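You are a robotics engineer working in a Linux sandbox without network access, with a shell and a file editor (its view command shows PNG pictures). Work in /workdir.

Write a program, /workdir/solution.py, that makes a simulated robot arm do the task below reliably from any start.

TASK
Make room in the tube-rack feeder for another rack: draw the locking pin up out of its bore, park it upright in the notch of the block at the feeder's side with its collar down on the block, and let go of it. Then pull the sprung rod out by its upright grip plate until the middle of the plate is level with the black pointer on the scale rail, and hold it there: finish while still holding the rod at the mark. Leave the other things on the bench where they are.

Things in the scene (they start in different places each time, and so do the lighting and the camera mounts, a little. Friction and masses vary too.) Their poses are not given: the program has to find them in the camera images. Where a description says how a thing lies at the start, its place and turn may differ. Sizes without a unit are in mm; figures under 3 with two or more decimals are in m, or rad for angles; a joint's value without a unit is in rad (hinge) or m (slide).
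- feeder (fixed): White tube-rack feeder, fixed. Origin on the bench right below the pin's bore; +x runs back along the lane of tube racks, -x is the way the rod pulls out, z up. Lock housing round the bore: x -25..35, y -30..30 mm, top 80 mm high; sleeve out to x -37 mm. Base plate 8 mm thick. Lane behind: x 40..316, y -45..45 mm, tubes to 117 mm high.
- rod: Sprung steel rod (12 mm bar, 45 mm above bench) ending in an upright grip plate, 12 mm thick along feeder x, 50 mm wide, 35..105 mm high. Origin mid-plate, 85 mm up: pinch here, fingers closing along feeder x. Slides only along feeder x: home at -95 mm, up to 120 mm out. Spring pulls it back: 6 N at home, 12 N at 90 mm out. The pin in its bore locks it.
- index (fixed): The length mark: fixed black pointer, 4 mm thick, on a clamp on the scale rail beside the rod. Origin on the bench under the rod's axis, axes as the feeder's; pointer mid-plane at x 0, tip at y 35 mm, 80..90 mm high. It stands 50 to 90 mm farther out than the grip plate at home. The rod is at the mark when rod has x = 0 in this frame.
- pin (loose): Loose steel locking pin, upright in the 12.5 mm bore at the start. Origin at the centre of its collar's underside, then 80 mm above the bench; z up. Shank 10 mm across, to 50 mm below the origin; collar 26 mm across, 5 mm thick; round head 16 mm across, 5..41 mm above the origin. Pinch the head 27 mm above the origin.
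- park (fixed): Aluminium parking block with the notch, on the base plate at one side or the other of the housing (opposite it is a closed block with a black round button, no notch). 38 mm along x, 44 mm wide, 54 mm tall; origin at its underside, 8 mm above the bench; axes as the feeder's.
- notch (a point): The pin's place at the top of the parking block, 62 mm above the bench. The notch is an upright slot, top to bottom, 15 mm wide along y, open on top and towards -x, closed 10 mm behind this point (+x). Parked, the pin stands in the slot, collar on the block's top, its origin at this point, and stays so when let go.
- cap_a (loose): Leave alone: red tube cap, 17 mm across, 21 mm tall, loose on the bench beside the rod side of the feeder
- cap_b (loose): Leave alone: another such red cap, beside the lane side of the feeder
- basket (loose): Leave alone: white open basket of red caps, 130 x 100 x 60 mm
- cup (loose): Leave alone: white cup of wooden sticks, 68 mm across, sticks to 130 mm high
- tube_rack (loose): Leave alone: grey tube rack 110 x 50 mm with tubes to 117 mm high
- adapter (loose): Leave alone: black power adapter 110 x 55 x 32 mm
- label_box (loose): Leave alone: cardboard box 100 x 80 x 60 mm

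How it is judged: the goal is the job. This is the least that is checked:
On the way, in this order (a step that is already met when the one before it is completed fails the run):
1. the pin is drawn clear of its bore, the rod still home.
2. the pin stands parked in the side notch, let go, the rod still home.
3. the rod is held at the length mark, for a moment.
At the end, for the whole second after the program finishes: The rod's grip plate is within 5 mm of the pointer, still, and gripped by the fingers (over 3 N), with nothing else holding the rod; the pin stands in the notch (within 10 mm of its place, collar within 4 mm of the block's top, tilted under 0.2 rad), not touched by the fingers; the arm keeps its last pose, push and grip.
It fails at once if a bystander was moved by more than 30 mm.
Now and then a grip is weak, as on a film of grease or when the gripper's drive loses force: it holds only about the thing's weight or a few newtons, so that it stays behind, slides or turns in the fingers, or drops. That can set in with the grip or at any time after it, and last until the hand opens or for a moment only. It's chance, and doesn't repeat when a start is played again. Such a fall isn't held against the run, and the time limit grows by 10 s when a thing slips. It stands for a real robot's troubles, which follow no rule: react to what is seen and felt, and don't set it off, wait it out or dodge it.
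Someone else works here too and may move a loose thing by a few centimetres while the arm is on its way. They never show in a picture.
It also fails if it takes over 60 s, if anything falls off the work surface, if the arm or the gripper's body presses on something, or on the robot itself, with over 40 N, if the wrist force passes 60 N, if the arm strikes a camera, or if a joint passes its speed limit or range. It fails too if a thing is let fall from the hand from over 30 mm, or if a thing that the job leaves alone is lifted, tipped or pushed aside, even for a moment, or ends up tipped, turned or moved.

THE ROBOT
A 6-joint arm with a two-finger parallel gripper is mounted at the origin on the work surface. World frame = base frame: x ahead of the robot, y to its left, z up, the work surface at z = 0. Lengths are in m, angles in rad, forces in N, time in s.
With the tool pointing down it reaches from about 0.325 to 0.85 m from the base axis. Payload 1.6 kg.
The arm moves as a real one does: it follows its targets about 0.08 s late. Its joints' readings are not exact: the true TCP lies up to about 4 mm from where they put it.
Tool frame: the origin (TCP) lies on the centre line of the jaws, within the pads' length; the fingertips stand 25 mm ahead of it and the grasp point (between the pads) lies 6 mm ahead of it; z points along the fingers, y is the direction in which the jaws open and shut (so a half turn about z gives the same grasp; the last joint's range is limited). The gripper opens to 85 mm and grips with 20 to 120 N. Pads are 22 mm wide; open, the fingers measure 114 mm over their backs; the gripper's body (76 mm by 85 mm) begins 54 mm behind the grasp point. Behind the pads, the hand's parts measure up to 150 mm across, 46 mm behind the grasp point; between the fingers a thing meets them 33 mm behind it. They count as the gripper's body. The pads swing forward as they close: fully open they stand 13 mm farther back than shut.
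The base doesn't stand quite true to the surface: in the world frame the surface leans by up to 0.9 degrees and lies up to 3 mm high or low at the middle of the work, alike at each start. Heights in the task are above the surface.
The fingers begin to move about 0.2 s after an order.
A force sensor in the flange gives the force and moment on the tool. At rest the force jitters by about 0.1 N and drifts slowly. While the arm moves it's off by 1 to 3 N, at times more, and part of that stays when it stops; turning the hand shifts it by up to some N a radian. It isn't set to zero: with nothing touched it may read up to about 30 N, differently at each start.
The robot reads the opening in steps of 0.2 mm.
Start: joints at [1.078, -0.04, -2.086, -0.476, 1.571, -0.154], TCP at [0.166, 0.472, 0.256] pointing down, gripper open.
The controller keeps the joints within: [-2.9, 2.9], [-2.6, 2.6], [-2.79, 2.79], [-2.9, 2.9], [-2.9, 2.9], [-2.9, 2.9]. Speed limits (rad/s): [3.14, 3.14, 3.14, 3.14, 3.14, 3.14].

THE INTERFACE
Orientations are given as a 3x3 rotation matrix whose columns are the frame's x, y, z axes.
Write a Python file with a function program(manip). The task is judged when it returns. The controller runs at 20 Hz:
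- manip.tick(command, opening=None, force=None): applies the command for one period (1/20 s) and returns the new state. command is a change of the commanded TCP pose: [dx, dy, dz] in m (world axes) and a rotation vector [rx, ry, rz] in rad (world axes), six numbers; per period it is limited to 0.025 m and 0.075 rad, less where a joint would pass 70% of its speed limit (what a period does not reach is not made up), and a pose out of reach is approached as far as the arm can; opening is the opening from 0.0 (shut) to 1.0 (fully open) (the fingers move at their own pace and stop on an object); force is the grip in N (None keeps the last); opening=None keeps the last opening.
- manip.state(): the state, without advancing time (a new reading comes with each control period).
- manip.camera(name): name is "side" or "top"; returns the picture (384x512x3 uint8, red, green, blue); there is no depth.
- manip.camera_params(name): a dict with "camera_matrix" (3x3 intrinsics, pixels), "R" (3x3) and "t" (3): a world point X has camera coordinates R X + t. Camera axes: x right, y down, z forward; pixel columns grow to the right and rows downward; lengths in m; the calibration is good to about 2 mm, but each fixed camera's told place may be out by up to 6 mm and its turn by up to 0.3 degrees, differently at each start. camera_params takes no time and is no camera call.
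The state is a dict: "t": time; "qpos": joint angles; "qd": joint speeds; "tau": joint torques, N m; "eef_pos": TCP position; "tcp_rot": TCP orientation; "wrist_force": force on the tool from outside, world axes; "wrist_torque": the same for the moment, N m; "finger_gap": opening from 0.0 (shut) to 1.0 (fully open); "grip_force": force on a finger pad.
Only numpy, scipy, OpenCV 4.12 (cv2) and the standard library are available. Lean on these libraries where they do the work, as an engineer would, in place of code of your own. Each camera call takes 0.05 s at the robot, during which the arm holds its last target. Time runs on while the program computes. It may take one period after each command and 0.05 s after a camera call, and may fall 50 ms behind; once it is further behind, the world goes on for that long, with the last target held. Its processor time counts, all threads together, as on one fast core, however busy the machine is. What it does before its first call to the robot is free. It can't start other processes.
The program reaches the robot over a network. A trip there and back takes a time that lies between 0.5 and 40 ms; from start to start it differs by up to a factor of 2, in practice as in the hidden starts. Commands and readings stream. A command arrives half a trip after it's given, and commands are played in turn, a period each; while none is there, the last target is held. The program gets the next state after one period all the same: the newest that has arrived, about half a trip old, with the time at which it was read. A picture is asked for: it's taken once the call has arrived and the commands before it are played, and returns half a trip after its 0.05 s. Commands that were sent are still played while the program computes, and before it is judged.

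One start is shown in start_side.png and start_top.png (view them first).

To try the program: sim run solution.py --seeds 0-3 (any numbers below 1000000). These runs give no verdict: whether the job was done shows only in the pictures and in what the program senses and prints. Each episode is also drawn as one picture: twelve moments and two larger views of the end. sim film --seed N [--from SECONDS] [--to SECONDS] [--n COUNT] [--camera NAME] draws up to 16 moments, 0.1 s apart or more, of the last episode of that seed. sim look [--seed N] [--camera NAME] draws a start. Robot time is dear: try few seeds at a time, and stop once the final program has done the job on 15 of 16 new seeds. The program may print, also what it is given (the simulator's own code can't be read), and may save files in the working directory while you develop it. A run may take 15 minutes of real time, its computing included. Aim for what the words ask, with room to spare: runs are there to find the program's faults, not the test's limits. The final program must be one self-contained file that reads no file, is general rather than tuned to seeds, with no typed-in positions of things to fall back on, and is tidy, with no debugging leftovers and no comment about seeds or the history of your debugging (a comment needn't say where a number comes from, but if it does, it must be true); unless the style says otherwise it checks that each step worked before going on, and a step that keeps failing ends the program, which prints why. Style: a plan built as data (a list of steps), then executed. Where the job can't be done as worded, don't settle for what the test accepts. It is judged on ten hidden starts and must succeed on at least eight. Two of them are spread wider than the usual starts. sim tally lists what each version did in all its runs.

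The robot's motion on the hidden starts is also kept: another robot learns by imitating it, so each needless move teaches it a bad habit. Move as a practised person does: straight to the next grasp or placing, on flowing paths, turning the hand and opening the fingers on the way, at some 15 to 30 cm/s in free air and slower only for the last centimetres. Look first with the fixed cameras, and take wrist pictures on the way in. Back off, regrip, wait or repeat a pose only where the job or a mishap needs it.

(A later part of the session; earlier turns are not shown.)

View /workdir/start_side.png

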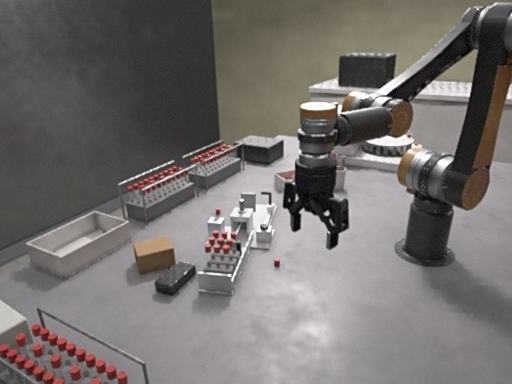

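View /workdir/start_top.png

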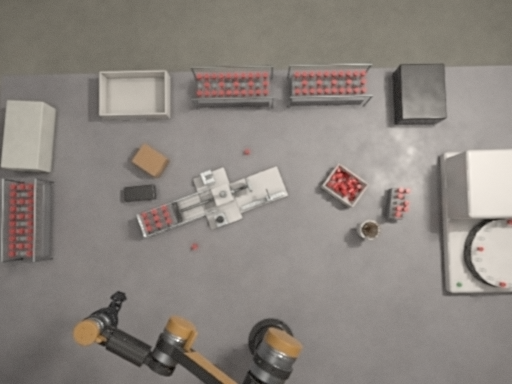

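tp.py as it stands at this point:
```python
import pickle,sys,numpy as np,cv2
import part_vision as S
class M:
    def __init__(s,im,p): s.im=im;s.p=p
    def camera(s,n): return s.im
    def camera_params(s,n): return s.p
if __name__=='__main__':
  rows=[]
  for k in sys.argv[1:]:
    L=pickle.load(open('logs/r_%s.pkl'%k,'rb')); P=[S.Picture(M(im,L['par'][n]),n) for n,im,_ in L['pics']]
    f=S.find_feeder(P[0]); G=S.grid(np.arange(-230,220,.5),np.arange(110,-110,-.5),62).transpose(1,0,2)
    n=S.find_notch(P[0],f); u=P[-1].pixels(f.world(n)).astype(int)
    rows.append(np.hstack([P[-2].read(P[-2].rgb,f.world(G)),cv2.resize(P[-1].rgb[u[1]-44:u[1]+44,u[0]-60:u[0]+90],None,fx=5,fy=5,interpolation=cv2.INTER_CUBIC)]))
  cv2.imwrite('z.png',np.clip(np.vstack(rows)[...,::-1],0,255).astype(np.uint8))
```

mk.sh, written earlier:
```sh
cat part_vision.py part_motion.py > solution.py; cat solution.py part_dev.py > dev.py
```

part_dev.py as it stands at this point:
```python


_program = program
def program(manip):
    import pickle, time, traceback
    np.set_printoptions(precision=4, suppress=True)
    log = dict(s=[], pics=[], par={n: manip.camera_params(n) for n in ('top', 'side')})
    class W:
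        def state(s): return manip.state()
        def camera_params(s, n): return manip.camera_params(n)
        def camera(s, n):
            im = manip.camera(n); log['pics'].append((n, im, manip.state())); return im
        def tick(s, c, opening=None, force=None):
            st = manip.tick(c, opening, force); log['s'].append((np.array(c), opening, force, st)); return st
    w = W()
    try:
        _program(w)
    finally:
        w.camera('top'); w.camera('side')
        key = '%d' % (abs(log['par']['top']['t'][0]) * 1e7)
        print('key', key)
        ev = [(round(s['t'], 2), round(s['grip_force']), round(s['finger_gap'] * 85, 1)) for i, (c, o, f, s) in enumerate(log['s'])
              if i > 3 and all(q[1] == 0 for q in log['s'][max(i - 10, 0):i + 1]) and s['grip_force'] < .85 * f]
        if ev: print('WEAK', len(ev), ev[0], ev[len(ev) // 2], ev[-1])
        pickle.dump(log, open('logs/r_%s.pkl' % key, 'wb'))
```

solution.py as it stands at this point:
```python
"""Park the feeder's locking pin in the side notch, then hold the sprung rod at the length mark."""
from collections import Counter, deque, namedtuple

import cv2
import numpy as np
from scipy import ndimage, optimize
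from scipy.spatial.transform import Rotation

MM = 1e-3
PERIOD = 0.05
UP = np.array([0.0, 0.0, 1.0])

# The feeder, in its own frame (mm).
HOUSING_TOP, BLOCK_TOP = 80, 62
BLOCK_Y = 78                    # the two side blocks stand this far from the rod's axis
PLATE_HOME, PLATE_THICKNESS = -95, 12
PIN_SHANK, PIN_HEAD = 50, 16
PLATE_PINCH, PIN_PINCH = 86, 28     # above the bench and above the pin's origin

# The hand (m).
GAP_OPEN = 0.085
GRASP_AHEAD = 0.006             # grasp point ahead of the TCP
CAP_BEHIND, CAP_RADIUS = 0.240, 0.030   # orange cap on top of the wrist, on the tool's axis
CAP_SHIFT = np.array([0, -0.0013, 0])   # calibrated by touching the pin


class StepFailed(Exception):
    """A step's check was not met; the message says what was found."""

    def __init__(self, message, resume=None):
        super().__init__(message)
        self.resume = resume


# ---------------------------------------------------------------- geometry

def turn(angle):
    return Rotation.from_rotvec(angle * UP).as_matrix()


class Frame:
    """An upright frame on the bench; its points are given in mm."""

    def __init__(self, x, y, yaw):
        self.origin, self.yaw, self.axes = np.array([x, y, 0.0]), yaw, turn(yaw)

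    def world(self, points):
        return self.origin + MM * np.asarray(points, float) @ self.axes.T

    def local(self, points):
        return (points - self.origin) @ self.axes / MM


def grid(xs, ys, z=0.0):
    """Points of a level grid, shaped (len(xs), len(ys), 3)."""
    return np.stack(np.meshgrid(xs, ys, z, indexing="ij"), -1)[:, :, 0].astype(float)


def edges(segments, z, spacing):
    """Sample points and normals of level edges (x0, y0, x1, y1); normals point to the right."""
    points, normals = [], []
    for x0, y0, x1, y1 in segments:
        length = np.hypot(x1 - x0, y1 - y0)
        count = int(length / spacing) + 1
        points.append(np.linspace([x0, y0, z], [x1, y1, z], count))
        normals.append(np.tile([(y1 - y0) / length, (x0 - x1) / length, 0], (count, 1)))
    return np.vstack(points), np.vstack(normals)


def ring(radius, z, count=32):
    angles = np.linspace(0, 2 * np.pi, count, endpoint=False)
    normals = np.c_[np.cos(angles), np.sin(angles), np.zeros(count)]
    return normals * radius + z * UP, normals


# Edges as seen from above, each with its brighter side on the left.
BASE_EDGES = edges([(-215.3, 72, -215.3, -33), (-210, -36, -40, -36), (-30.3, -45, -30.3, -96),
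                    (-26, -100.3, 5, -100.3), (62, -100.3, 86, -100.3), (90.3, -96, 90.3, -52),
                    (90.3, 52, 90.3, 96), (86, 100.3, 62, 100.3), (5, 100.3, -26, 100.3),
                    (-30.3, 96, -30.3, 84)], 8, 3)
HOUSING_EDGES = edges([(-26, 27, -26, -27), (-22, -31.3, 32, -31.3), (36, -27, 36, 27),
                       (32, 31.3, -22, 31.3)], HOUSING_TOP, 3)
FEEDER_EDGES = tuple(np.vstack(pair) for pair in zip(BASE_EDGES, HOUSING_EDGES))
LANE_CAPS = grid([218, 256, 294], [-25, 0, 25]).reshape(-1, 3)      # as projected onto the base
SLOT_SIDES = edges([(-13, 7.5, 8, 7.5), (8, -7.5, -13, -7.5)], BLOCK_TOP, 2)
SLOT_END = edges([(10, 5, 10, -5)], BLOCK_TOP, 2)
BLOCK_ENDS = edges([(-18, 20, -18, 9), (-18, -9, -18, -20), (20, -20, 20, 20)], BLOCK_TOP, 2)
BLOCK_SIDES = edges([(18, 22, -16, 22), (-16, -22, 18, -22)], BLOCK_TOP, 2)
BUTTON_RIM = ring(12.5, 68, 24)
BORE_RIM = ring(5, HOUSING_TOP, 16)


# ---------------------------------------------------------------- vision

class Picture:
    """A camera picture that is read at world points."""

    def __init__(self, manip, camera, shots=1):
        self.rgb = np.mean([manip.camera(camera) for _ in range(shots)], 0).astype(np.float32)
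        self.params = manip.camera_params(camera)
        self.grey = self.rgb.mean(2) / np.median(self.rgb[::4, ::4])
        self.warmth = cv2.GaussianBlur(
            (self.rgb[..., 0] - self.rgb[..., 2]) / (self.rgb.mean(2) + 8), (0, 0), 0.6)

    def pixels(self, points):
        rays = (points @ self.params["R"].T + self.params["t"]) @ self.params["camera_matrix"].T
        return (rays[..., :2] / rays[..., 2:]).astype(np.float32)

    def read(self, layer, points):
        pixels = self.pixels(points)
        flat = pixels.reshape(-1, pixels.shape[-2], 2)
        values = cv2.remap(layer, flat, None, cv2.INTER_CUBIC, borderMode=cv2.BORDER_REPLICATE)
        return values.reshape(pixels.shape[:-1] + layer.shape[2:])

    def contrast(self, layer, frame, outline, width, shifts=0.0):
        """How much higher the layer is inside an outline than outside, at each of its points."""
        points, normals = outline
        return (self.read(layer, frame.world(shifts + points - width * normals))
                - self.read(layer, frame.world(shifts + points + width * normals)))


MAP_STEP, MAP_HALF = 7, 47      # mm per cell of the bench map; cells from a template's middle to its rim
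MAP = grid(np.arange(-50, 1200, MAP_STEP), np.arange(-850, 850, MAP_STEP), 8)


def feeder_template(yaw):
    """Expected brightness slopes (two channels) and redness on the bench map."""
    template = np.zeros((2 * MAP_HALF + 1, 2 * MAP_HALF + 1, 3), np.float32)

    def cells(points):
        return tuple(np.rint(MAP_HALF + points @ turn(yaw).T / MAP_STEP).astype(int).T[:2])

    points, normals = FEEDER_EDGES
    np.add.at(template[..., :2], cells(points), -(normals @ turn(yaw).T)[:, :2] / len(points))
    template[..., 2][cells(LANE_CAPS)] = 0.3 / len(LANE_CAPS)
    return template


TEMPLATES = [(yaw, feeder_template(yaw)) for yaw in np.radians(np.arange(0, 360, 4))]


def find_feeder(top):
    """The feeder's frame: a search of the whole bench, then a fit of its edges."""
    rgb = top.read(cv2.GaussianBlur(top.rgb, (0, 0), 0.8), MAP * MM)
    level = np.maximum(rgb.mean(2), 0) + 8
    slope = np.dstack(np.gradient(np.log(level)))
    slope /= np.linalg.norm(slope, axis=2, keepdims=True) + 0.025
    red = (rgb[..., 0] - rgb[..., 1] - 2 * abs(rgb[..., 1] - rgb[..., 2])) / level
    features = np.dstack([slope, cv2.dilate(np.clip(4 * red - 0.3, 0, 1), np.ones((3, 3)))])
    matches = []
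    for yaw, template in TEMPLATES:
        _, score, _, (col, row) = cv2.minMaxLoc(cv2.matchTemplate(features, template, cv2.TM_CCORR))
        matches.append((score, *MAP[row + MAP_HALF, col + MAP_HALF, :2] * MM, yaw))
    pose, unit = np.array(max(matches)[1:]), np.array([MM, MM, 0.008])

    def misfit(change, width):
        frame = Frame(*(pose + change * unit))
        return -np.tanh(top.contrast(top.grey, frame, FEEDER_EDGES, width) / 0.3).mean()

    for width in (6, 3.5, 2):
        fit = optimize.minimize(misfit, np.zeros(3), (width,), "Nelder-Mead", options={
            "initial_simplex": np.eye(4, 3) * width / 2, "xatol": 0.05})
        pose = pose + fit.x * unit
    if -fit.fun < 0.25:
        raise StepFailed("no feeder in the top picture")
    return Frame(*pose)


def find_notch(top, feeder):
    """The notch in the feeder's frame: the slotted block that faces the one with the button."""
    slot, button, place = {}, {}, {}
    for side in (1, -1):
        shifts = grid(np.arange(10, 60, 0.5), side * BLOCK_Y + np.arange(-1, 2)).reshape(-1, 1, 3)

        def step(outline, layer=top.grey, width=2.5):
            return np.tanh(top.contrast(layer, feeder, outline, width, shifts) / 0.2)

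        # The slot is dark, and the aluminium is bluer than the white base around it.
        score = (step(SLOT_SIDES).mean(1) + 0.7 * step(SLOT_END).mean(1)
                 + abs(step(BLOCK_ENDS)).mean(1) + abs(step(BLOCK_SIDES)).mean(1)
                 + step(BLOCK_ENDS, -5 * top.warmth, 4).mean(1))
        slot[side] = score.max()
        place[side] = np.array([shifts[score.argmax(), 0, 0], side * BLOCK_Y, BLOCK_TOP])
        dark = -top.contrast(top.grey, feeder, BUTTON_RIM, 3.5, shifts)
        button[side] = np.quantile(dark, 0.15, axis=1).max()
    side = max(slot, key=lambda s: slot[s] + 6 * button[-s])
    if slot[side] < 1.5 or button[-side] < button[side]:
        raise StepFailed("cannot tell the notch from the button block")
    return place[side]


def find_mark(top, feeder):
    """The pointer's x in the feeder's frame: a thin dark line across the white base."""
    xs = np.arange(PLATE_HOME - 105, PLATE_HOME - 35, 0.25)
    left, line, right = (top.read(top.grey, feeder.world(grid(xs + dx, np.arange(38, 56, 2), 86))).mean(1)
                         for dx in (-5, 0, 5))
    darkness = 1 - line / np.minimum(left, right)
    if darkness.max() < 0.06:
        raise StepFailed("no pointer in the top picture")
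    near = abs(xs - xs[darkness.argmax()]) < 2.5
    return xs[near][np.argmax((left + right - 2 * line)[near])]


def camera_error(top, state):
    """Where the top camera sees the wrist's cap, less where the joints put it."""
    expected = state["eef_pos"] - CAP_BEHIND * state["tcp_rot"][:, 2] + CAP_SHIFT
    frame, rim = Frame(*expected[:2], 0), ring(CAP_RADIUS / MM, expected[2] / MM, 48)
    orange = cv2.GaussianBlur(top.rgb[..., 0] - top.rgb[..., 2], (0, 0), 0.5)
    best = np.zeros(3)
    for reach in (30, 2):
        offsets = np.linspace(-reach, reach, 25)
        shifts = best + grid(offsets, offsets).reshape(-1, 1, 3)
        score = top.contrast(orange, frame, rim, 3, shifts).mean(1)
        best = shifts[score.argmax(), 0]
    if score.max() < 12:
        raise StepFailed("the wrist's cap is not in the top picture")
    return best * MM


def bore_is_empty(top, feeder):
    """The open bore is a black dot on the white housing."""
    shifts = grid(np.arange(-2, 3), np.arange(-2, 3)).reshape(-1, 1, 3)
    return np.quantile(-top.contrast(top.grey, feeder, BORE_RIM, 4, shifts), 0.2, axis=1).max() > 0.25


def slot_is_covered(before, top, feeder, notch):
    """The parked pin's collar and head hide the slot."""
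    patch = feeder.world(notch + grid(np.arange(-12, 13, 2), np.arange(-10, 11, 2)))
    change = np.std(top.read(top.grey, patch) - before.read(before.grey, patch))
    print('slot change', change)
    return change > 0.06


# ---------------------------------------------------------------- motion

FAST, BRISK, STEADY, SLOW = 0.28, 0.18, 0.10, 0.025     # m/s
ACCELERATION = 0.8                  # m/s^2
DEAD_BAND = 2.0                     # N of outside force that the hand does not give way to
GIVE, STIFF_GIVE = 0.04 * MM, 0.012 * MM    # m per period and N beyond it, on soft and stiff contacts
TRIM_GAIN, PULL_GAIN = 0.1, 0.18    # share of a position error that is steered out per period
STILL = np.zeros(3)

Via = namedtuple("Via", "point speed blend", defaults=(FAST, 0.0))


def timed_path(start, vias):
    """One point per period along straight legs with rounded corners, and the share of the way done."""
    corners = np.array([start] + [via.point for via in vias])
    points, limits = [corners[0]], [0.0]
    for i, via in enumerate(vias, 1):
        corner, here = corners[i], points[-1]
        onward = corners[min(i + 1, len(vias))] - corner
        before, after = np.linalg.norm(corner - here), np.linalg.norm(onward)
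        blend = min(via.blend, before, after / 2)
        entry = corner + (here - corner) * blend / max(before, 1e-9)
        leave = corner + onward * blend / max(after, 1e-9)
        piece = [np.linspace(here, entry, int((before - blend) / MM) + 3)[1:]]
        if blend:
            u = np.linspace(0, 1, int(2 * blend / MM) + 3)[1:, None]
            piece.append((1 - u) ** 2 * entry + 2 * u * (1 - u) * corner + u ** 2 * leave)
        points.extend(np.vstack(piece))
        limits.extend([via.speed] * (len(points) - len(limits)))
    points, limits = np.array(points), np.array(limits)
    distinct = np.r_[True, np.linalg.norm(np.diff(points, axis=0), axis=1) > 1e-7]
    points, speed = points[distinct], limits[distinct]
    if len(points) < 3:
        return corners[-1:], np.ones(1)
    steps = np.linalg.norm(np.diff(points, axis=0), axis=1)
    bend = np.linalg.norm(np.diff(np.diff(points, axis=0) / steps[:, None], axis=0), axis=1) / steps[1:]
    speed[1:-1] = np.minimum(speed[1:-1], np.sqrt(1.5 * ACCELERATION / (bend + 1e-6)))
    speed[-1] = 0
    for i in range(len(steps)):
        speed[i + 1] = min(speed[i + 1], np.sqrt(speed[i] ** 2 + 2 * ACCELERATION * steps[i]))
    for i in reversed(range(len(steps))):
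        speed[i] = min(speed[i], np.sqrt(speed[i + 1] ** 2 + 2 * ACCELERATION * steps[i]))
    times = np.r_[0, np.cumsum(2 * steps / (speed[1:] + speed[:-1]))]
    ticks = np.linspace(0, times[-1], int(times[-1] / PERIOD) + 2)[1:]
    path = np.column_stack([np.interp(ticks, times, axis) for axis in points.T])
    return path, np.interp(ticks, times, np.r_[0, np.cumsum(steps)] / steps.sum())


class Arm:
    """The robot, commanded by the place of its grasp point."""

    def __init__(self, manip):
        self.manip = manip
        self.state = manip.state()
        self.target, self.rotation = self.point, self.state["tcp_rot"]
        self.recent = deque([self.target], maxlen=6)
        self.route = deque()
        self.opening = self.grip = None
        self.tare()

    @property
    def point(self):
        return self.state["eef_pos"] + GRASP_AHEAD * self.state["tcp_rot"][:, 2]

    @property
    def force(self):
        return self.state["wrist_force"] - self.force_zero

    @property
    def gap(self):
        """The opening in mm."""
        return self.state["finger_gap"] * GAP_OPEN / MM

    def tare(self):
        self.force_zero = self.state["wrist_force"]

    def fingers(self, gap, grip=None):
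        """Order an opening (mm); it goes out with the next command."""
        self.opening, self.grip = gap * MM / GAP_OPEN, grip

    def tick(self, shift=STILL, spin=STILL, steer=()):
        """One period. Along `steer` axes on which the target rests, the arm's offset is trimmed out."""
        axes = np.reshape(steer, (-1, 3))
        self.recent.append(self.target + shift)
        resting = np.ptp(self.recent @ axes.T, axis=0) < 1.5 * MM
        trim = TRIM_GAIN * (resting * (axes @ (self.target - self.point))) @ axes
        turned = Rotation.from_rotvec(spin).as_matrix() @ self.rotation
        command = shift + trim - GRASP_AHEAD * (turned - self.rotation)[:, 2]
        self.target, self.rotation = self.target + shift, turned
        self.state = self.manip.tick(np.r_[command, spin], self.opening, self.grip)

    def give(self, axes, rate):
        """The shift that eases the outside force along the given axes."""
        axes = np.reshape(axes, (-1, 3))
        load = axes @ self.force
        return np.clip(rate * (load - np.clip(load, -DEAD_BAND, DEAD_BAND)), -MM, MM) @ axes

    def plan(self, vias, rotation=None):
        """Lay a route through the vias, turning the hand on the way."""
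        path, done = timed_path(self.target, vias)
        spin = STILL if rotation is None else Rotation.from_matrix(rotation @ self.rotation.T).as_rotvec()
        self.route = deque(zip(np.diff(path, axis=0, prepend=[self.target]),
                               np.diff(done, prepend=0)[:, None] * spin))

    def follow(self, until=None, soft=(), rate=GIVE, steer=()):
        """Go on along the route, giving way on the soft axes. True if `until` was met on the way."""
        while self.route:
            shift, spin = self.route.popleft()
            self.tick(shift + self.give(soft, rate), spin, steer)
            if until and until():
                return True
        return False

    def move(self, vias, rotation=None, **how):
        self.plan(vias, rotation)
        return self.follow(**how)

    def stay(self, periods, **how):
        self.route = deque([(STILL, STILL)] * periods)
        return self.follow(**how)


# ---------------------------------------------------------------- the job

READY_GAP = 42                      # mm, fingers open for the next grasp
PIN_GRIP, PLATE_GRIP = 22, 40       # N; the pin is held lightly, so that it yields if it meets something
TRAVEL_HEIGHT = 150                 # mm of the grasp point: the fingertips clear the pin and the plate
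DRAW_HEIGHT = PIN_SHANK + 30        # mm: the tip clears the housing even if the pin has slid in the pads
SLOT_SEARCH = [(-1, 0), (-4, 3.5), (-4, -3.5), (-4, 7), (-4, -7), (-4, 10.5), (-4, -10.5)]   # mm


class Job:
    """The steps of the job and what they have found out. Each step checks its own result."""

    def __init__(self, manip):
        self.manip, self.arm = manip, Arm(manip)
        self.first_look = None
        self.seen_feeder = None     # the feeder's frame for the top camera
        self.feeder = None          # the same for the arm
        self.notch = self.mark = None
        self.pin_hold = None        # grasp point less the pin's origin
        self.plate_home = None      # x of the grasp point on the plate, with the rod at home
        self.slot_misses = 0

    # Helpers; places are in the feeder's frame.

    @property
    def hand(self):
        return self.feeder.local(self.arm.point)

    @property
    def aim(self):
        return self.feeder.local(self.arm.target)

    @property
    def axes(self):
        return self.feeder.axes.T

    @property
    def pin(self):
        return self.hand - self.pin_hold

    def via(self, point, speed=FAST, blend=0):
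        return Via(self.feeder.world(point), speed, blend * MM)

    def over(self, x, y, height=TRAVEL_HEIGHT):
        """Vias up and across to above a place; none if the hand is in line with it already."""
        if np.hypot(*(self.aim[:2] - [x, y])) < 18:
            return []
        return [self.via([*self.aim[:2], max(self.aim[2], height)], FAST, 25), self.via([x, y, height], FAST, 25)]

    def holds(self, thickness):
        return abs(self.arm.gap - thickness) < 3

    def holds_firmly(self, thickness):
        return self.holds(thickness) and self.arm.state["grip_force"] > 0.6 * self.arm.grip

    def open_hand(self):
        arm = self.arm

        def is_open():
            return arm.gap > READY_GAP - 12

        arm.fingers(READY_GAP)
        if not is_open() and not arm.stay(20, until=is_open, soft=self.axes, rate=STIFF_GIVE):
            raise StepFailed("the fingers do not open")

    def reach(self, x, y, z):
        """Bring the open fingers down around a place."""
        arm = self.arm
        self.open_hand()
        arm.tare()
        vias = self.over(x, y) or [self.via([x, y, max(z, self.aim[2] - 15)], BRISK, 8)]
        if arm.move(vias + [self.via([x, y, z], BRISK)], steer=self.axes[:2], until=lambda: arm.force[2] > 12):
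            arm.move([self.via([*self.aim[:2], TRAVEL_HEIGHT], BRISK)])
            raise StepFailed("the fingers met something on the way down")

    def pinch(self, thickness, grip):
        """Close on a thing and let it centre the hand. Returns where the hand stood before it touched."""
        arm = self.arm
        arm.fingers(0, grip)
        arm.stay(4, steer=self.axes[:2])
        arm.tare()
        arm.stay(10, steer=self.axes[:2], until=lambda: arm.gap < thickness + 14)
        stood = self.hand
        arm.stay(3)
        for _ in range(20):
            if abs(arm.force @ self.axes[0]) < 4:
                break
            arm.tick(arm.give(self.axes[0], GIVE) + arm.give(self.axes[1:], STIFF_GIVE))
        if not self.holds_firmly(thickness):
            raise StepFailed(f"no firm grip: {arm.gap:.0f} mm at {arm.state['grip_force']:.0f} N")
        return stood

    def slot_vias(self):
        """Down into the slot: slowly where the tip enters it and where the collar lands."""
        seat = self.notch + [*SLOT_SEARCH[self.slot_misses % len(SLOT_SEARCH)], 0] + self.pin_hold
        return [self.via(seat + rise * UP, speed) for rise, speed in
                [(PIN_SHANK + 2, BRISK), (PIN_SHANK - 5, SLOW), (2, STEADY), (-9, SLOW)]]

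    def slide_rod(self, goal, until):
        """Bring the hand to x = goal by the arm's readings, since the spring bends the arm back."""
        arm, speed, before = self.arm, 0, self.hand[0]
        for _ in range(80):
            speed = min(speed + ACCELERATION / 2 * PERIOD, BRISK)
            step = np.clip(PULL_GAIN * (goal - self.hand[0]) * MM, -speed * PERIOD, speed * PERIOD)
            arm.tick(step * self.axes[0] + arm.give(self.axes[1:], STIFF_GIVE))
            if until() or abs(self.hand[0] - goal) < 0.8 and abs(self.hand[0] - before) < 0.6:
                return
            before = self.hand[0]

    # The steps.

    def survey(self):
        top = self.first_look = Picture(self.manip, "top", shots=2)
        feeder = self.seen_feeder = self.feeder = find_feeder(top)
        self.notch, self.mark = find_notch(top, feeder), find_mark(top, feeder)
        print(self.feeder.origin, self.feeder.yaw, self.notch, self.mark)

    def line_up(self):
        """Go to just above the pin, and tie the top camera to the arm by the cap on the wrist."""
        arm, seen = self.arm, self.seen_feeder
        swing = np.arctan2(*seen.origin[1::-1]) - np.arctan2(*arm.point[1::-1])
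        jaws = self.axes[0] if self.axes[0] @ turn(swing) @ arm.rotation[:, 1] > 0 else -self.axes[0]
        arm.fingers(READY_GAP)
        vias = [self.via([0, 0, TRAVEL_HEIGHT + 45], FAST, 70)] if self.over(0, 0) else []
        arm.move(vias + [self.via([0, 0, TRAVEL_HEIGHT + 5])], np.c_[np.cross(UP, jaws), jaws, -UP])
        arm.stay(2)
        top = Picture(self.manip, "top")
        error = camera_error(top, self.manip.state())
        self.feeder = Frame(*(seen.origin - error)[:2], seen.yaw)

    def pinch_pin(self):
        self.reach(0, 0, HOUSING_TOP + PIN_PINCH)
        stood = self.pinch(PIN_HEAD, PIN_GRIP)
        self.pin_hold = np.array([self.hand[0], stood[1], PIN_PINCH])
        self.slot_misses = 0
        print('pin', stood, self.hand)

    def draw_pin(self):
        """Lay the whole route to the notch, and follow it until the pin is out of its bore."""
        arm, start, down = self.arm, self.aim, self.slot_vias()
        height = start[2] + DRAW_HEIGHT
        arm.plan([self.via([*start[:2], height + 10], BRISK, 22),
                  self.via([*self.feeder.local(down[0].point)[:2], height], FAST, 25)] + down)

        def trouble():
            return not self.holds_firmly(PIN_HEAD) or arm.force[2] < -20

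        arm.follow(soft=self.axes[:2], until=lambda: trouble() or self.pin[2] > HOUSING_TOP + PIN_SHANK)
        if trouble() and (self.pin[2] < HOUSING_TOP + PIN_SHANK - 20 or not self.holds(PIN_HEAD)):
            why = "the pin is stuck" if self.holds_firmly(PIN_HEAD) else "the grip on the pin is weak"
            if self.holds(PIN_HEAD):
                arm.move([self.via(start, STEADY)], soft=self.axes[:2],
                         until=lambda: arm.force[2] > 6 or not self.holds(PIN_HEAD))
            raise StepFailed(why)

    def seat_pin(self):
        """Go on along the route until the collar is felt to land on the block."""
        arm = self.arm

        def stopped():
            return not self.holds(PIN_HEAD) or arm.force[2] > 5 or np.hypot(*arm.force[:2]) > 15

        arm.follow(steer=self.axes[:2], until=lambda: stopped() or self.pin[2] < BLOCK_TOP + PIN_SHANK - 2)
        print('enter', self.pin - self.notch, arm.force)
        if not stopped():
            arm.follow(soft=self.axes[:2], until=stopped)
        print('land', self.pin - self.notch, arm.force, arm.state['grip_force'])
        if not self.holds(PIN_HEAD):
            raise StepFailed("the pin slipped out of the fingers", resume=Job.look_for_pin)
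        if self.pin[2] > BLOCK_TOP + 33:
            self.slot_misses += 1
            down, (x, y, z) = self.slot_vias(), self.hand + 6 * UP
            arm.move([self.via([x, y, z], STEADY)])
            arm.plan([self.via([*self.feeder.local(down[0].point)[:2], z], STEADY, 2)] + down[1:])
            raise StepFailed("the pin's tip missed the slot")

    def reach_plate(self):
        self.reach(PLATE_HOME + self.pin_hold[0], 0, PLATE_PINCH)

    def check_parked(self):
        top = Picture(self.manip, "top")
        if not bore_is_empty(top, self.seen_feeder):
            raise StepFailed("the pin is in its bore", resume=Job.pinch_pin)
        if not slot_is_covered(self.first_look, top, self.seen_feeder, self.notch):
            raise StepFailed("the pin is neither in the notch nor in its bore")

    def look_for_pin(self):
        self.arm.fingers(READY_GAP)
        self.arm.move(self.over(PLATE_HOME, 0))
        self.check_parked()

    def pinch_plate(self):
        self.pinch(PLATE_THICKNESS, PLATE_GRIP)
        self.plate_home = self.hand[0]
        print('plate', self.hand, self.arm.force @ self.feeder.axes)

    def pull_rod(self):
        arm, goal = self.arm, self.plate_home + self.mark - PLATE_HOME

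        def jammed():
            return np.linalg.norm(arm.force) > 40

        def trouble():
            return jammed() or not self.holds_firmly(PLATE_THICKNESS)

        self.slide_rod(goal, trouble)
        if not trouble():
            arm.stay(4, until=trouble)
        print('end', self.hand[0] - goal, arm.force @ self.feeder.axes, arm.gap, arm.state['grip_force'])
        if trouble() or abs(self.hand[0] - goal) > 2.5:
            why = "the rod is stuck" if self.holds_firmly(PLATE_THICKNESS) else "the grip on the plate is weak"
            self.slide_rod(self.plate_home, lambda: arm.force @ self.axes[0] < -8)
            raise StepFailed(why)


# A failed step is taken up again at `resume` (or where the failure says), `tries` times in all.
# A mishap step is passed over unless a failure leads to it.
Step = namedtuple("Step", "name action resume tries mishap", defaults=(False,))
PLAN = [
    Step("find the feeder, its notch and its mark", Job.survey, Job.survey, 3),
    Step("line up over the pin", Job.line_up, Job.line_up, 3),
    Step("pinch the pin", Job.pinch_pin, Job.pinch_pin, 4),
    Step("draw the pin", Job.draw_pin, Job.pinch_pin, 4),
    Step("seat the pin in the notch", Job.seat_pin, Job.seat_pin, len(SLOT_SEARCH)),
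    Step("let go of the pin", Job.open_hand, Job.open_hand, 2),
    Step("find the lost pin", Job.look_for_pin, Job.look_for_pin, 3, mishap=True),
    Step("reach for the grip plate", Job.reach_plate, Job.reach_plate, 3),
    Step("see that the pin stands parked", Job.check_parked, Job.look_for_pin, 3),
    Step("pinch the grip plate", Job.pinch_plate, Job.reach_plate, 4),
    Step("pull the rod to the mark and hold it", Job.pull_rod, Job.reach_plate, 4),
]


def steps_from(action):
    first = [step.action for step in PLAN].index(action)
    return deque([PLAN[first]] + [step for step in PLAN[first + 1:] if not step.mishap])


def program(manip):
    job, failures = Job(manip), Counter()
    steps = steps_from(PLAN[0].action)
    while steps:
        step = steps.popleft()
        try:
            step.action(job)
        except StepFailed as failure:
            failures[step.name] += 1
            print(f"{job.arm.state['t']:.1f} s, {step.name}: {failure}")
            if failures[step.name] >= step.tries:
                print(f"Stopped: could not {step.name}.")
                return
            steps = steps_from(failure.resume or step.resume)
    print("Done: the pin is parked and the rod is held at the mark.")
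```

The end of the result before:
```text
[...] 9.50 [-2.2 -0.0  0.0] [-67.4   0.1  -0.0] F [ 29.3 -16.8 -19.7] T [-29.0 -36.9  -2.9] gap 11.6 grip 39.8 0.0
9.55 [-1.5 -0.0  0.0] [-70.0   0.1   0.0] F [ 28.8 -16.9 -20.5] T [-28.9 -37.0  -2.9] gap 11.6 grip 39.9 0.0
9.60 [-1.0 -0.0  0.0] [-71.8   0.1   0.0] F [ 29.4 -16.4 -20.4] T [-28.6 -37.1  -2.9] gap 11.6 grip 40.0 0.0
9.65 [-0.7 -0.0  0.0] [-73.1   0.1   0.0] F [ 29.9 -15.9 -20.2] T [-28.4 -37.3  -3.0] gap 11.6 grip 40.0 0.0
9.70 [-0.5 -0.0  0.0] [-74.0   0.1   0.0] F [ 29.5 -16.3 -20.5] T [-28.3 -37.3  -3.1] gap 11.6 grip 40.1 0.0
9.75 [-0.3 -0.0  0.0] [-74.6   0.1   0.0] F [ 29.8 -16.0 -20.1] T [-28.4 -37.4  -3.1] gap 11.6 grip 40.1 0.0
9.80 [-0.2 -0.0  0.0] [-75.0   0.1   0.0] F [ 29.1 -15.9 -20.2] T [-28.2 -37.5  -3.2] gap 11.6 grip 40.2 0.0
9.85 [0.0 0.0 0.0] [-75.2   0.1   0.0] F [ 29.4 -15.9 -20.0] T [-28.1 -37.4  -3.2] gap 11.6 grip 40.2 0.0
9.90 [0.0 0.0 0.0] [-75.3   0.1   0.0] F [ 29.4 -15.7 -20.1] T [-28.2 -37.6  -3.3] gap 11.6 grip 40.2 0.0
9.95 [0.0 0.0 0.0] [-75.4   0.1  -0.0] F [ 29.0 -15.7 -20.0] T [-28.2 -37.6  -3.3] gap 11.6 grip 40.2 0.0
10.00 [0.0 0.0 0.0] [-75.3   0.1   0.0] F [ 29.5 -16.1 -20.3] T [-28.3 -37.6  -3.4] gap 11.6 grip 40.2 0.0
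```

```bash
cd /workdir; cat > inj.py <<'E'
import sys
d=open('part_dev.py').read()
d=d.replace("            st = manip.tick(c, opening, force);","""            if opening == 0 and force == PIN_GRIP and not s.done:
                s.up += max(c[2], 0); s.side += np.hypot(*c[:2]) * (s.up > .03)
                if s.side > s.at or s.n: s.n += 1; opening = 17.5 / 85
                if s.n > 5: s.done = True
            st = manip.tick(c, opening, force);""")
d=d.replace("    class W:\n","""    class W:
        done = False; up = side = n = 0; at = %s
""" % sys.argv[1])
d=d.replace("    w = W()\n","    w = W(); print('inject at', w.at)\n")
open('dev_i.py','w').write(open('solution.py').read()+d)
E
python3 inj.py "[1e-4,.004,.012,.025,.045,.065][int(abs(manip.camera_params('top')['t'][0])*1e7)%6]"; sim run dev_i.py --seeds 2-7,13,16 | grep -v -e drawn -e '^    \[' -e 'pin \[' -e peaks | tee o.txt; python3 tp.py $(grep key o.txt | awk '{print $2}'); python3 -c "
import cv2,numpy as np
a=cv2.imread('z.png');h=a.shape[0]//2;cv2.imwrite('z.png',cv2.resize(np.hstack([a[:h],a[h:]]),None,fx=.6,fy=.6,interpolation=cv2.INTER_AREA))"
```

View /workdir/z.png

```text
seed 2: ran (8.52 s, 0.41 s of it while the program computed)
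  printed:
    inject at 0.012
    enter [-0.2623 -0.6605 71.2194] [ 0.135  -0.2245  0.2337]
    land [-0.2623 -0.6605 71.2194] [ 0.135  -0.2245  0.2337] 0.0
    5.8 s, seat the pin in the notch: the pin slipped out of the fingers
    slot change 0.05629702
    6.8 s, find the lost pin: the pin is neither in the notch nor in its bore
    slot change 0.050333407
    6.9 s, find the lost pin: the pin is neither in the notch nor in its bore
    slot change 0.055527307
    7.0 s, find the lost pin: the pin is neither in the notch nor in its bore
    Stopped: could not find the lost pin.
    key 124568
seed 3: ran (7.98 s, 0.42 s of it while the program computed)
  printed:
    inject at 0.025
    enter [-0.2192 -0.3304 69.346 ] [-0.0952  0.0496 -0.4838]
    land [-0.2192 -0.3304 69.346 ] [-0.0952  0.0496 -0.4838] 0.0
    5.3 s, seat the pin in the notch: the pin slipped out of the fingers
    slot change 0.010924794
    6.3 s, find the lost pin: the pin is neither in the notch nor in its bore
    slot change 0.01085773
    6.4 s, find the lost pin: the pin is neither in the notch nor in its bore
    slot change 0.01223401
    6.5 s, find the lost pin: the pin is neither in the notch nor in its bore
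    Stopped: could not find the lost pin.
    key 324189
seed 4: ran (8.3 s, 0.4 s of it while the program computed)
  printed:
    inject at 0.012
    enter [-0.258  -0.7893 79.3551] [0.3084 0.9795 0.1362]
    land [-0.258  -0.7893 79.3551] [0.3084 0.9795 0.1362] 0.0
    5.6 s, seat the pin in the notch: the pin slipped out of the fingers
    slot change 0.035197504
    6.6 s, find the lost pin: the pin is neither in the notch nor in its bore
    slot change 0.03238198
    6.7 s, find the lost pin: the pin is neither in the notch nor in its bore
    slot change 0.03233905
    6.8 s, find the lost pin: the pin is neither in the notch nor in its bore
    Stopped: could not find the lost pin.
    key 330146
seed 5: ran (9.18 s, 0.4 s of it while the program computed)
  printed:
    inject at 0.004
    4.6 s, draw the pin: the grip on the pin is weak
    enter [-3.1165  5.1982 93.0719] [ 0.7512 -0.2933  0.2385]
    land [-3.1165  5.1982 93.0719] [ 0.7512 -0.2933  0.2385] 0.0
    6.6 s, seat the pin in the notch: the pin slipped out of the fingers
    slot change 0.042718384
    7.5 s, find the lost pin: the pin is neither in the notch nor in its bore
    slot change 0.04987137
    7.6 s, find the lost pin: the pin is neither in the notch nor in its bore
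    slot change 0.045772154
    7.7 s, find the lost pin: the pin is neither in the notch nor in its bore
    Stopped: could not find the lost pin.
    key 310327
    WEAK 7 (4.28, 10, 15.6) (4.43, 8, 15.6) (4.58, 8, 15.6)
seed 6: ran (10.29 s, 0.41 s of it while the program computed)
  printed:
    inject at 0.065
    enter [-1.7412 -0.6642 52.7676] [ 0.9169 -0.816   0.1501]
    land [-1.7412 -0.6642 52.7676] [ 0.9169 -0.816   0.1501] 0.0
    5.6 s, seat the pin in the notch: the pin slipped out of the fingers
    slot change 0.23018965
    slot change 0.23479797
    plate [-93.7691   0.1509  87.866 ] [ 2.1796 -3.2291 -0.3164]
    end 0.37052894851029805 [10.0882  1.4753  2.7659] 11.412295081967214 44.460192918777466
    Done: the pin is parked and the rod is held at the mark.
    key 84989
seed 7: ran (8.54 s, 0.38 s of it while the program computed)
  printed:
    inject at 0.025
    enter [ 0.2897 -0.9175 70.9288] [ 0.3451  0.1294 -0.0141]
    land [ 0.2897 -0.9175 70.9288] [ 0.3451  0.1294 -0.0141] 0.0
    5.9 s, seat the pin in the notch: the pin slipped out of the fingers
    slot change 0.010349076
    6.8 s, find the lost pin: the pin is neither in the notch nor in its bore
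    slot change 0.009876828
    6.9 s, find the lost pin: the pin is neither in the notch nor in its bore
    slot change 0.008424086
    7.0 s, find the lost pin: the pin is neither in the notch nor in its bore
    Stopped: could not find the lost pin.
    key 278043
seed 13: ran (8.07 s, 0.41 s of it while the program computed)
  printed:
    inject at 0.012
    enter [ 0.4262 -1.2442 79.539 ] [-1.2582  0.7849  0.0932]
    land [ 0.4262 -1.2442 79.539 ] [-1.2582  0.7849  0.0932] 0.0
    5.4 s, seat the pin in the notch: the pin slipped out of the fingers
    slot change 0.018660437
    6.4 s, find the lost pin: the pin is neither in the notch nor in its bore
    slot change 0.022048848
    6.5 s, find the lost pin: the pin is neither in the notch nor in its bore
    slot change 0.02016465
    6.6 s, find the lost pin: the pin is neither in the notch nor in its bore
    Stopped: could not find the lost pin.
    key 381644
seed 16: ran (10.74 s, 0.4 s of it while the program computed)
  printed:
    inject at 0.065
    enter [-2.4586 -0.4708 52.5994] [ 0.0699  0.0611 -0.2935]
    land [-2.4586 -0.4708 52.5994] [ 0.0699  0.0611 -0.2935] 0.0
    5.9 s, seat the pin in the notch: the pin slipped out of the fingers
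    slot change 0.117185876
    slot change 0.09964514
    plate [-93.2106   0.2345  87.9729] [1.969  3.5044 3.9949]
    end 0.47372163980563187 [11.2443 -0.4145  3.4484] 11.412295081967214 43.168092370033264
    Done: the pin is parked and the rod is held at the mark.
    key 472637
8 run
```

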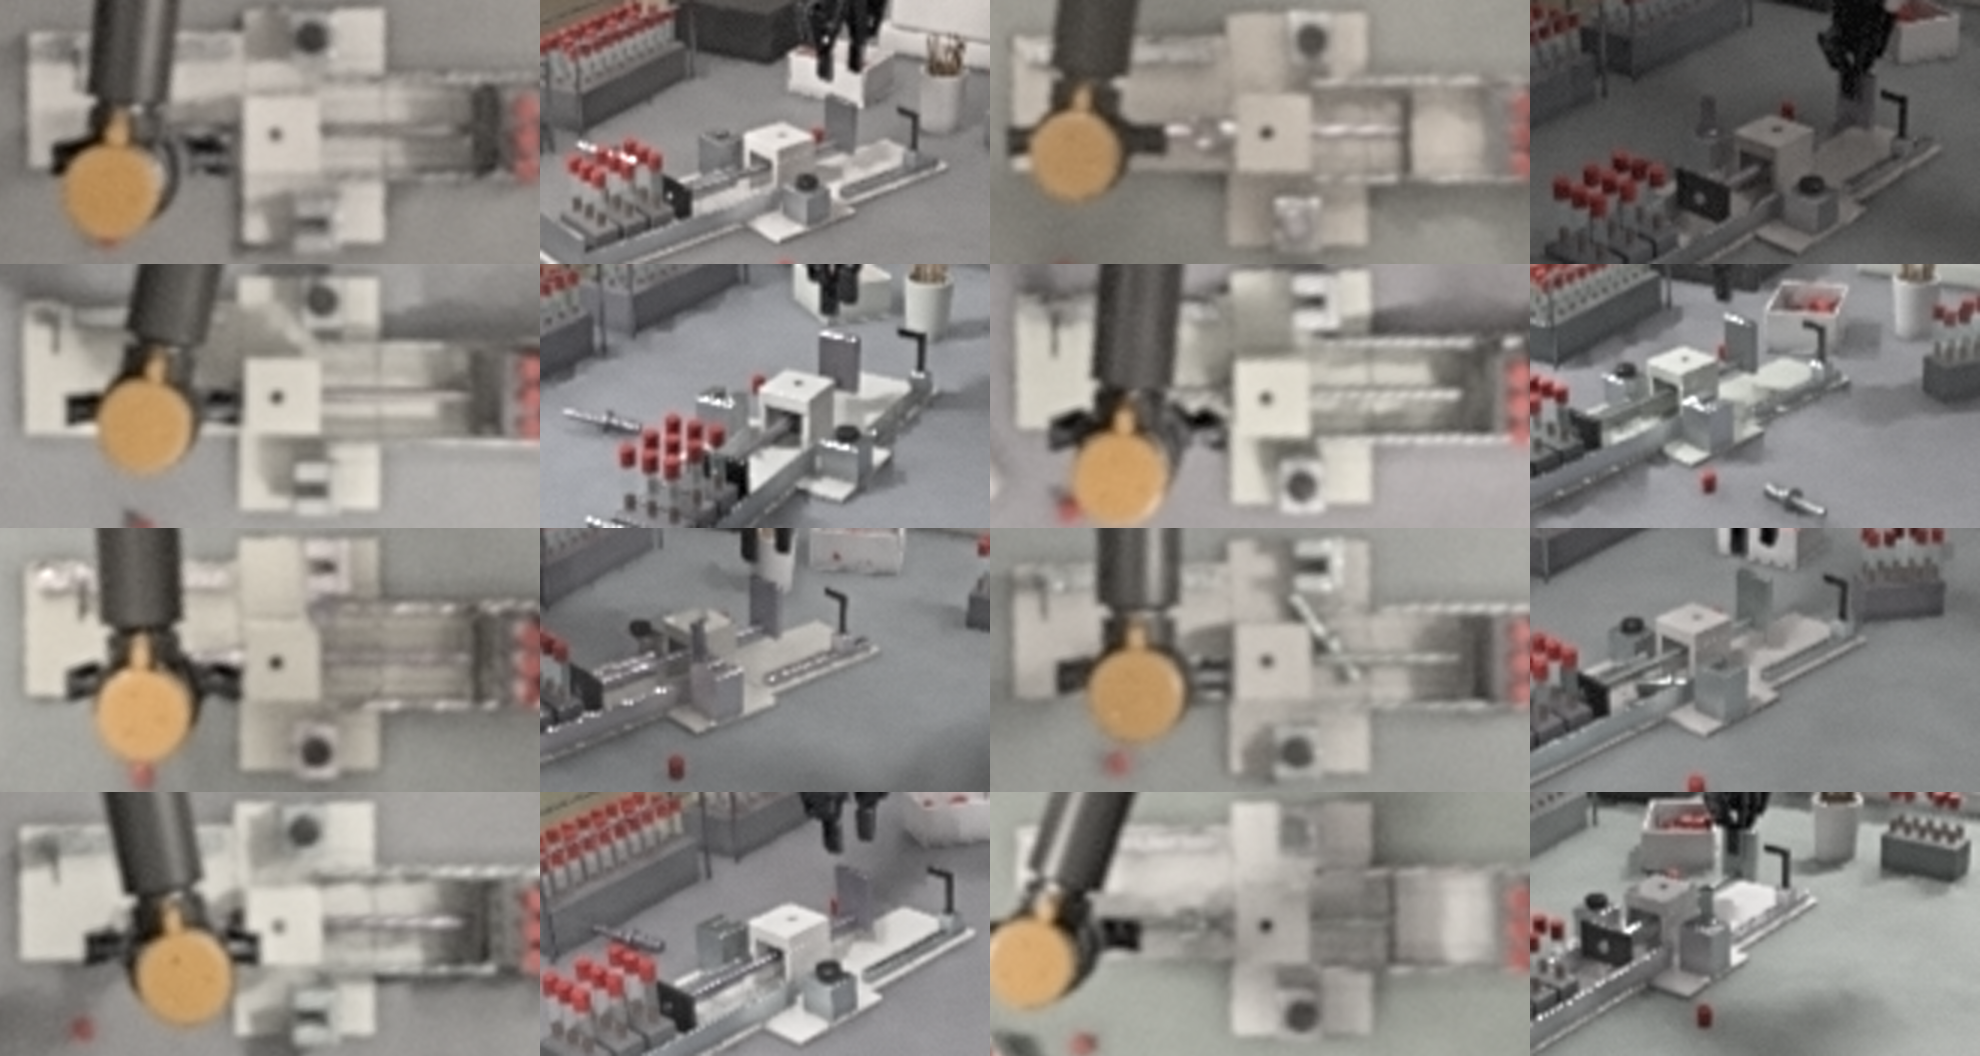

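```bash
cd /workdir; python3 - <<'E'
v=open('part_vision.py').read()
a=v.index('def slot_is_covered')
v=v[:a]+'''def slot_change(before, top, feeder, notch):
    """How much the slot's look has changed; the parked pin's collar and head hide it."""
    patch = feeder.world(notch + grid(np.arange(-12, 13, 2), np.arange(-10, 11, 2)))
    return np.std(top.read(top.grey, patch) - before.read(before.grey, patch))
'''
v=v.replace("PLATE_PINCH, PIN_PINCH = 86, 28","PLATE_PINCH, PIN_PINCH = 87, 28")
open('part_vision.py','w').write(v)
s=open('part_motion.py').read()
def rep(a,b):
    global s
    assert s.count(a)==1,a
    s=s.replace(a,b)
rep("22, 40  ","22, 32  ")
rep("self.pin_hold = None        # grasp point less the pin's origin","self.pin_hold = PIN_PINCH * UP      # grasp point less the pin's origin")
rep("def open_hand(self):\n        arm = self.arm\n","def open_hand(self, rate=STIFF_GIVE):\n        arm = self.arm\n")
rep("soft=self.axes, rate=STIFF_GIVE):","soft=self.axes, rate=rate):")
rep("def pinch(self, thickness, grip):","def pinch(self, thickness, grip, if_empty=None):")
rep("""        if not self.holds_firmly(thickness):
            raise StepFailed(f"no firm grip: {arm.gap:.0f} mm at {arm.state['grip_force']:.0f} N")
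""","""        if not self.holds(thickness):
            raise StepFailed(f"the fingers closed to {arm.gap:.0f} mm, not to {thickness}", resume=if_empty)
        if not self.holds_firmly(thickness):
            raise StepFailed("the grip is weak")
""")
rep("""    def pinch_pin(self):
        self.reach(0, 0, HOUSING_TOP + PIN_PINCH)
        stood = self.pinch(PIN_HEAD, PIN_GRIP)
""","""    def reach_pin(self):
        self.reach(0, 0, HOUSING_TOP + PIN_PINCH)

    def pinch_pin(self):
        stood = self.pinch(PIN_HEAD, PIN_GRIP, if_empty=Job.look_for_pin)
""")
rep("""        if trouble() and (self.pin[2] < HOUSING_TOP + PIN_SHANK - 20 or not self.holds(PIN_HEAD)):
            why = "the pin is stuck" if self.holds_firmly(PIN_HEAD) else "the grip on the pin is weak"
            if self.holds(PIN_HEAD):
                arm.move([self.via(start, STEADY)], soft=self.axes[:2],
                         until=lambda: arm.force[2] > 6 or not self.holds(PIN_HEAD))
            raise StepFailed(why)
""","""        if not self.holds(PIN_HEAD):
            raise StepFailed("the fingers slid off the pin")
        # While the tip is in the bore, put the pin back for a new grip; later the notch is the nearer rest.
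        if trouble() and self.aim[2] - start[2] < PIN_SHANK - 4:
            why = "the pin is stuck" if self.holds_firmly(PIN_HEAD) else "the grip on the pin is weak"
            arm.move([self.via(start, STEADY)], soft=self.axes[:2],
                     until=lambda: arm.force[2] > 6 or not self.holds(PIN_HEAD))
            raise StepFailed(why)
""")
rep("    def reach_plate(self):","    def release_pin(self):\n        self.open_hand(GIVE)\n\n    def reach_plate(self):")
rep("    def check_parked(self):\n","    def check_parked(self, least_change=0.035):\n")
rep('"the pin is in its bore", resume=Job.pinch_pin','"the pin is in its bore", resume=Job.reach_pin')
rep("        if not slot_is_covered(self.first_look, top, self.seen_feeder, self.notch):","        print('slot', slot_change(self.first_look, top, self.seen_feeder, self.notch))\n        if slot_change(self.first_look, top, self.seen_feeder, self.notch) < least_change:")
rep("""    def look_for_pin(self):
""",'''    def look_for_pin(self):
        """Clear the view. As the collar was not felt to land, the picture alone has to show the pin parked."""
''')
rep("        self.check_parked()\n","        self.check_parked(least_change=0.075)\n")
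rep("""    Step("pinch the pin", Job.pinch_pin, Job.pinch_pin, 4),
    Step("draw the pin", Job.draw_pin, Job.pinch_pin, 4),""","""    Step("reach for the pin", Job.reach_pin, Job.line_up, 3),
    Step("pinch the pin", Job.pinch_pin, Job.reach_pin, 4),
    Step("draw the pin", Job.draw_pin, Job.reach_pin, 4),""")
rep("Job.open_hand, Job.open_hand, 2","Job.release_pin, Job.release_pin, 2")
open('part_motion.py','w').write(s)
E
sh mk.sh
cat > inj2.py <<'E'
d=open('part_dev.py').read()
d=d.replace("            st = manip.tick(c, opening, force);","""            if mode in ('slide', 'stay') and opening == 0 and force == PIN_GRIP and s.n < 99:
                s.up += max(c[2], 0)
                if s.up > (.012 if mode == 'stay' else 0.0015):
                    s.n += 1
                    if s.n <= (1 if mode == 'slide' else 8): opening = 17.5 / 85
                    else: s.n = 99
            if mode == 'plate' and force == PLATE_GRIP and s.n < 99:
                s.up += np.hypot(*c[:2])
                if s.up > .025:
                    if opening: s.n = 99
                    else: opening = 35 / 85
            st = manip.tick(c, opening, force);""")
d=d.replace("    class W:\n","""    key = int(abs(manip.camera_params('top')['t'][0]) * 1e7)
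    mode = MODES[key]; print('MODE', mode)
    global find_notch, Job
    if isinstance(mode, list):
        sv = Job.slot_vias; Job.slot_vias = lambda self: [v._replace(point=v.point + self.feeder.axes @ mode * MM) for v in sv(self)]
    if mode == 'slide': Job.holds_firmly = Job.holds
    class W:
        up = n = 0
""")
open('dev_i.py','w').write(open('solution.py').read()+"\nMODES={124568:'slide',324189:'stay',330146:'plate',310327:[0,4.5,0],84989:[0,-7.,0],278043:[8.,0,0]}\n"+d)
E
python3 inj2.py; sim run dev_i.py --seeds 2-7 | grep -v -e drawn -e '^    \['
```

```text
seed 2: ran (11.98 s, 0.4 s of it while the program computed)
  peaks (forces smoothed over 0.04 s; joint_speed as a share of its limit): {'wrist_N': 44.93, 'joint_speed': 0.23}
  printed:
    MODE slide
    pin [  0.4505   0.3404 109.5729] [ -0.0363   0.2115 109.623 ]
    enter [-1.9678 -0.4482 47.9946] [ 0.0607 -0.3934 -0.8766]
    land [ 0.1898 -1.7035 20.8449] [ 4.2409 -1.1204 10.243 ] 26.654500365257263
    slot 0.20236592
    plate [-96.2514   0.0184  89.0197] [-3.6556  3.0216  3.8399]
    end 0.10284198697286229 [11.3016 -1.708   0.5022] 11.64519906323185 38.33185851573944
    Done: the pin is parked and the rod is held at the mark.
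    key 124568
seed 3: ran (14.56 s, 0.4 s of it while the program computed)
  peaks (forces smoothed over 0.04 s; joint_speed as a share of its limit): {'wrist_N': 16.46, 'joint_speed': 0.21}
  printed:
    MODE stay
    pin [  0.5059  -0.0426 109.8443] [  0.488   -0.1257 109.8827]
    enter [-26.854   57.2749 107.0657] [-0.3608  0.5511 -0.1273]
    land [-26.854   57.2749 107.0657] [-0.3608  0.5511 -0.1273] 0.0
    4.9 s, seat the pin in the notch: the pin slipped out of the fingers
    5.7 s, find the lost pin: the pin is in its bore
    pin [ -0.1067  -0.2158 109.9105] [  0.1639  -0.2495 109.9843]
    enter [-1.4234 -0.394  47.5285] [ 0.2629  0.1085 -0.2414]
    land [-0.6969 -1.0978  2.5301] [-3.0741 -0.6292 13.2712] 24.879764020442963
    slot 0.27909756
    plate [-94.0565  -0.1689  89.0131] [2.2202 0.4572 2.2694]
    end 0.3725422364827864 [12.7868  0.0838  3.4678] 11.64519906323185 38.36616396903992
    Done: the pin is parked and the rod is held at the mark.
    key 324189
seed 4: ran (15.98 s, 0.4 s of it while the program computed)
  peaks (forces smoothed over 0.04 s; joint_speed as a share of its limit): {'wrist_N': 15.31, 'joint_speed': 0.23}
  printed:
    MODE plate
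    pin [ -0.1364   0.2766 109.8091] [ -0.0487   0.257  109.7984]
    enter [-1.7967 -0.5638 47.7158] [-0.0265  0.2008 -0.7802]
    land [-0.9799 -0.7582  0.9142] [-3.2604  0.4525 10.9811] 24.906336665153503
    slot 0.22128133
    plate [-94.8403  -0.0513  88.9808] [1.2219 0.5662 1.9138]
    end 21.678206565943356 [ 8.2321 -5.3255  0.6313] 16.30327868852459 4.937294125556946
    10.7 s, pull the rod to the mark and hold it: the grip on the plate is weak
    slot 0.21996827
    11.7 s, pinch the grip plate: the fingers closed to 35 mm, not to 12
    slot 0.22164832
    12.6 s, pinch the grip plate: the fingers closed to 35 mm, not to 12
    slot 0.22393955
    13.6 s, pinch the grip plate: the fingers closed to 35 mm, not to 12
    slot 0.22325549
    14.6 s, pinch the grip plate: the fingers closed to 35 mm, not to 12
    Stopped: could not pinch the grip plate.
    key 330146
seed 5: ran (11.72 s, 0.4 s of it while the program computed)
  peaks (forces smoothed over 0.04 s; joint_speed as a share of its limit): {'wrist_N': 20.95, 'joint_speed': 0.25}
  printed:
    MODE [0, 4.5, 0]
    pin [  0.2685   0.0308 109.6755] [  0.2114  -0.138  109.8105]
    enter [-0.5116  3.8831 45.9237] [ 2.2691 -0.1827  1.5859]
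    land [-0.2354  2.6262  2.462 ] [ 0.699  -1.8285 13.1374] 24.999207258224487
    slot 0.2286843
    plate [-96.0846  -0.1374  89.0298] [-2.4547  4.9189  9.0639]
    end 0.37727141688316124 [12.1463 -2.8946  1.5321] 11.64519906323185 36.963295340538025
    Done: the pin is parked and the rod is held at the mark.
    key 310327
seed 6: ran (12.0 s, 0.38 s of it while the program computed)
  peaks (forces smoothed over 0.04 s; joint_speed as a share of its limit): {'wrist_N': 27.43, 'joint_speed': 0.23}
  printed:
    MODE [0, -7.0, 0]
    pin [  0.082    0.1028 109.7559] [  0.2586   0.0194 109.8276]
    enter [-1.4406 -8.2689 52.7086] [-1.0378 -0.4707  6.8541]
    land [-1.4406 -8.2689 52.7086] [-1.0378 -0.4707  6.8541] 24.2996746301651
    5.9 s, seat the pin in the notch: the pin's tip missed the slot
    enter [-2.7578 -3.033  46.7601] [-2.0489  0.1072 -0.1445]
    land [-3.9761 -3.3463  2.527 ] [-13.5181   0.4539  14.1311] 24.923859536647797
    slot 0.19075285
    plate [-93.7943   0.1251  89.0377] [-0.3922  2.4753  3.3894]
    end 0.39594393629570845 [9.7848 0.2651 3.1689] 11.64519906323185 38.964555859565735
    Done: the pin is parked and the rod is held at the mark.
    key 84989
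seed 7: ran (12.12 s, 0.4 s of it while the program computed)
  peaks (forces smoothed over 0.04 s; joint_speed as a share of its limit): {'wrist_N': 21.57, 'joint_speed': 0.2}
  printed:
    MODE [8.0, 0, 0]
    pin [ -1.4672  -0.0157 109.6326] [ -1.2997  -0.0355 109.6448]
    enter [ 6.1232 -0.4857 46.1535] [-0.0136  0.3503  0.7277]
    land [ 6.4736 -0.4578  0.7118] [-2.4113 -0.8001 10.4047] 24.572862088680267
    slot 0.29520363
    plate [-95.662   -0.046   89.0656] [1.0753 1.9502 2.6702]
    end 0.37642528385518403 [11.8981 -1.5619  1.5814] 11.64519906323185 39.855549931526184
    Done: the pin is parked and the rod is held at the mark.
    key 278043
6 run
```

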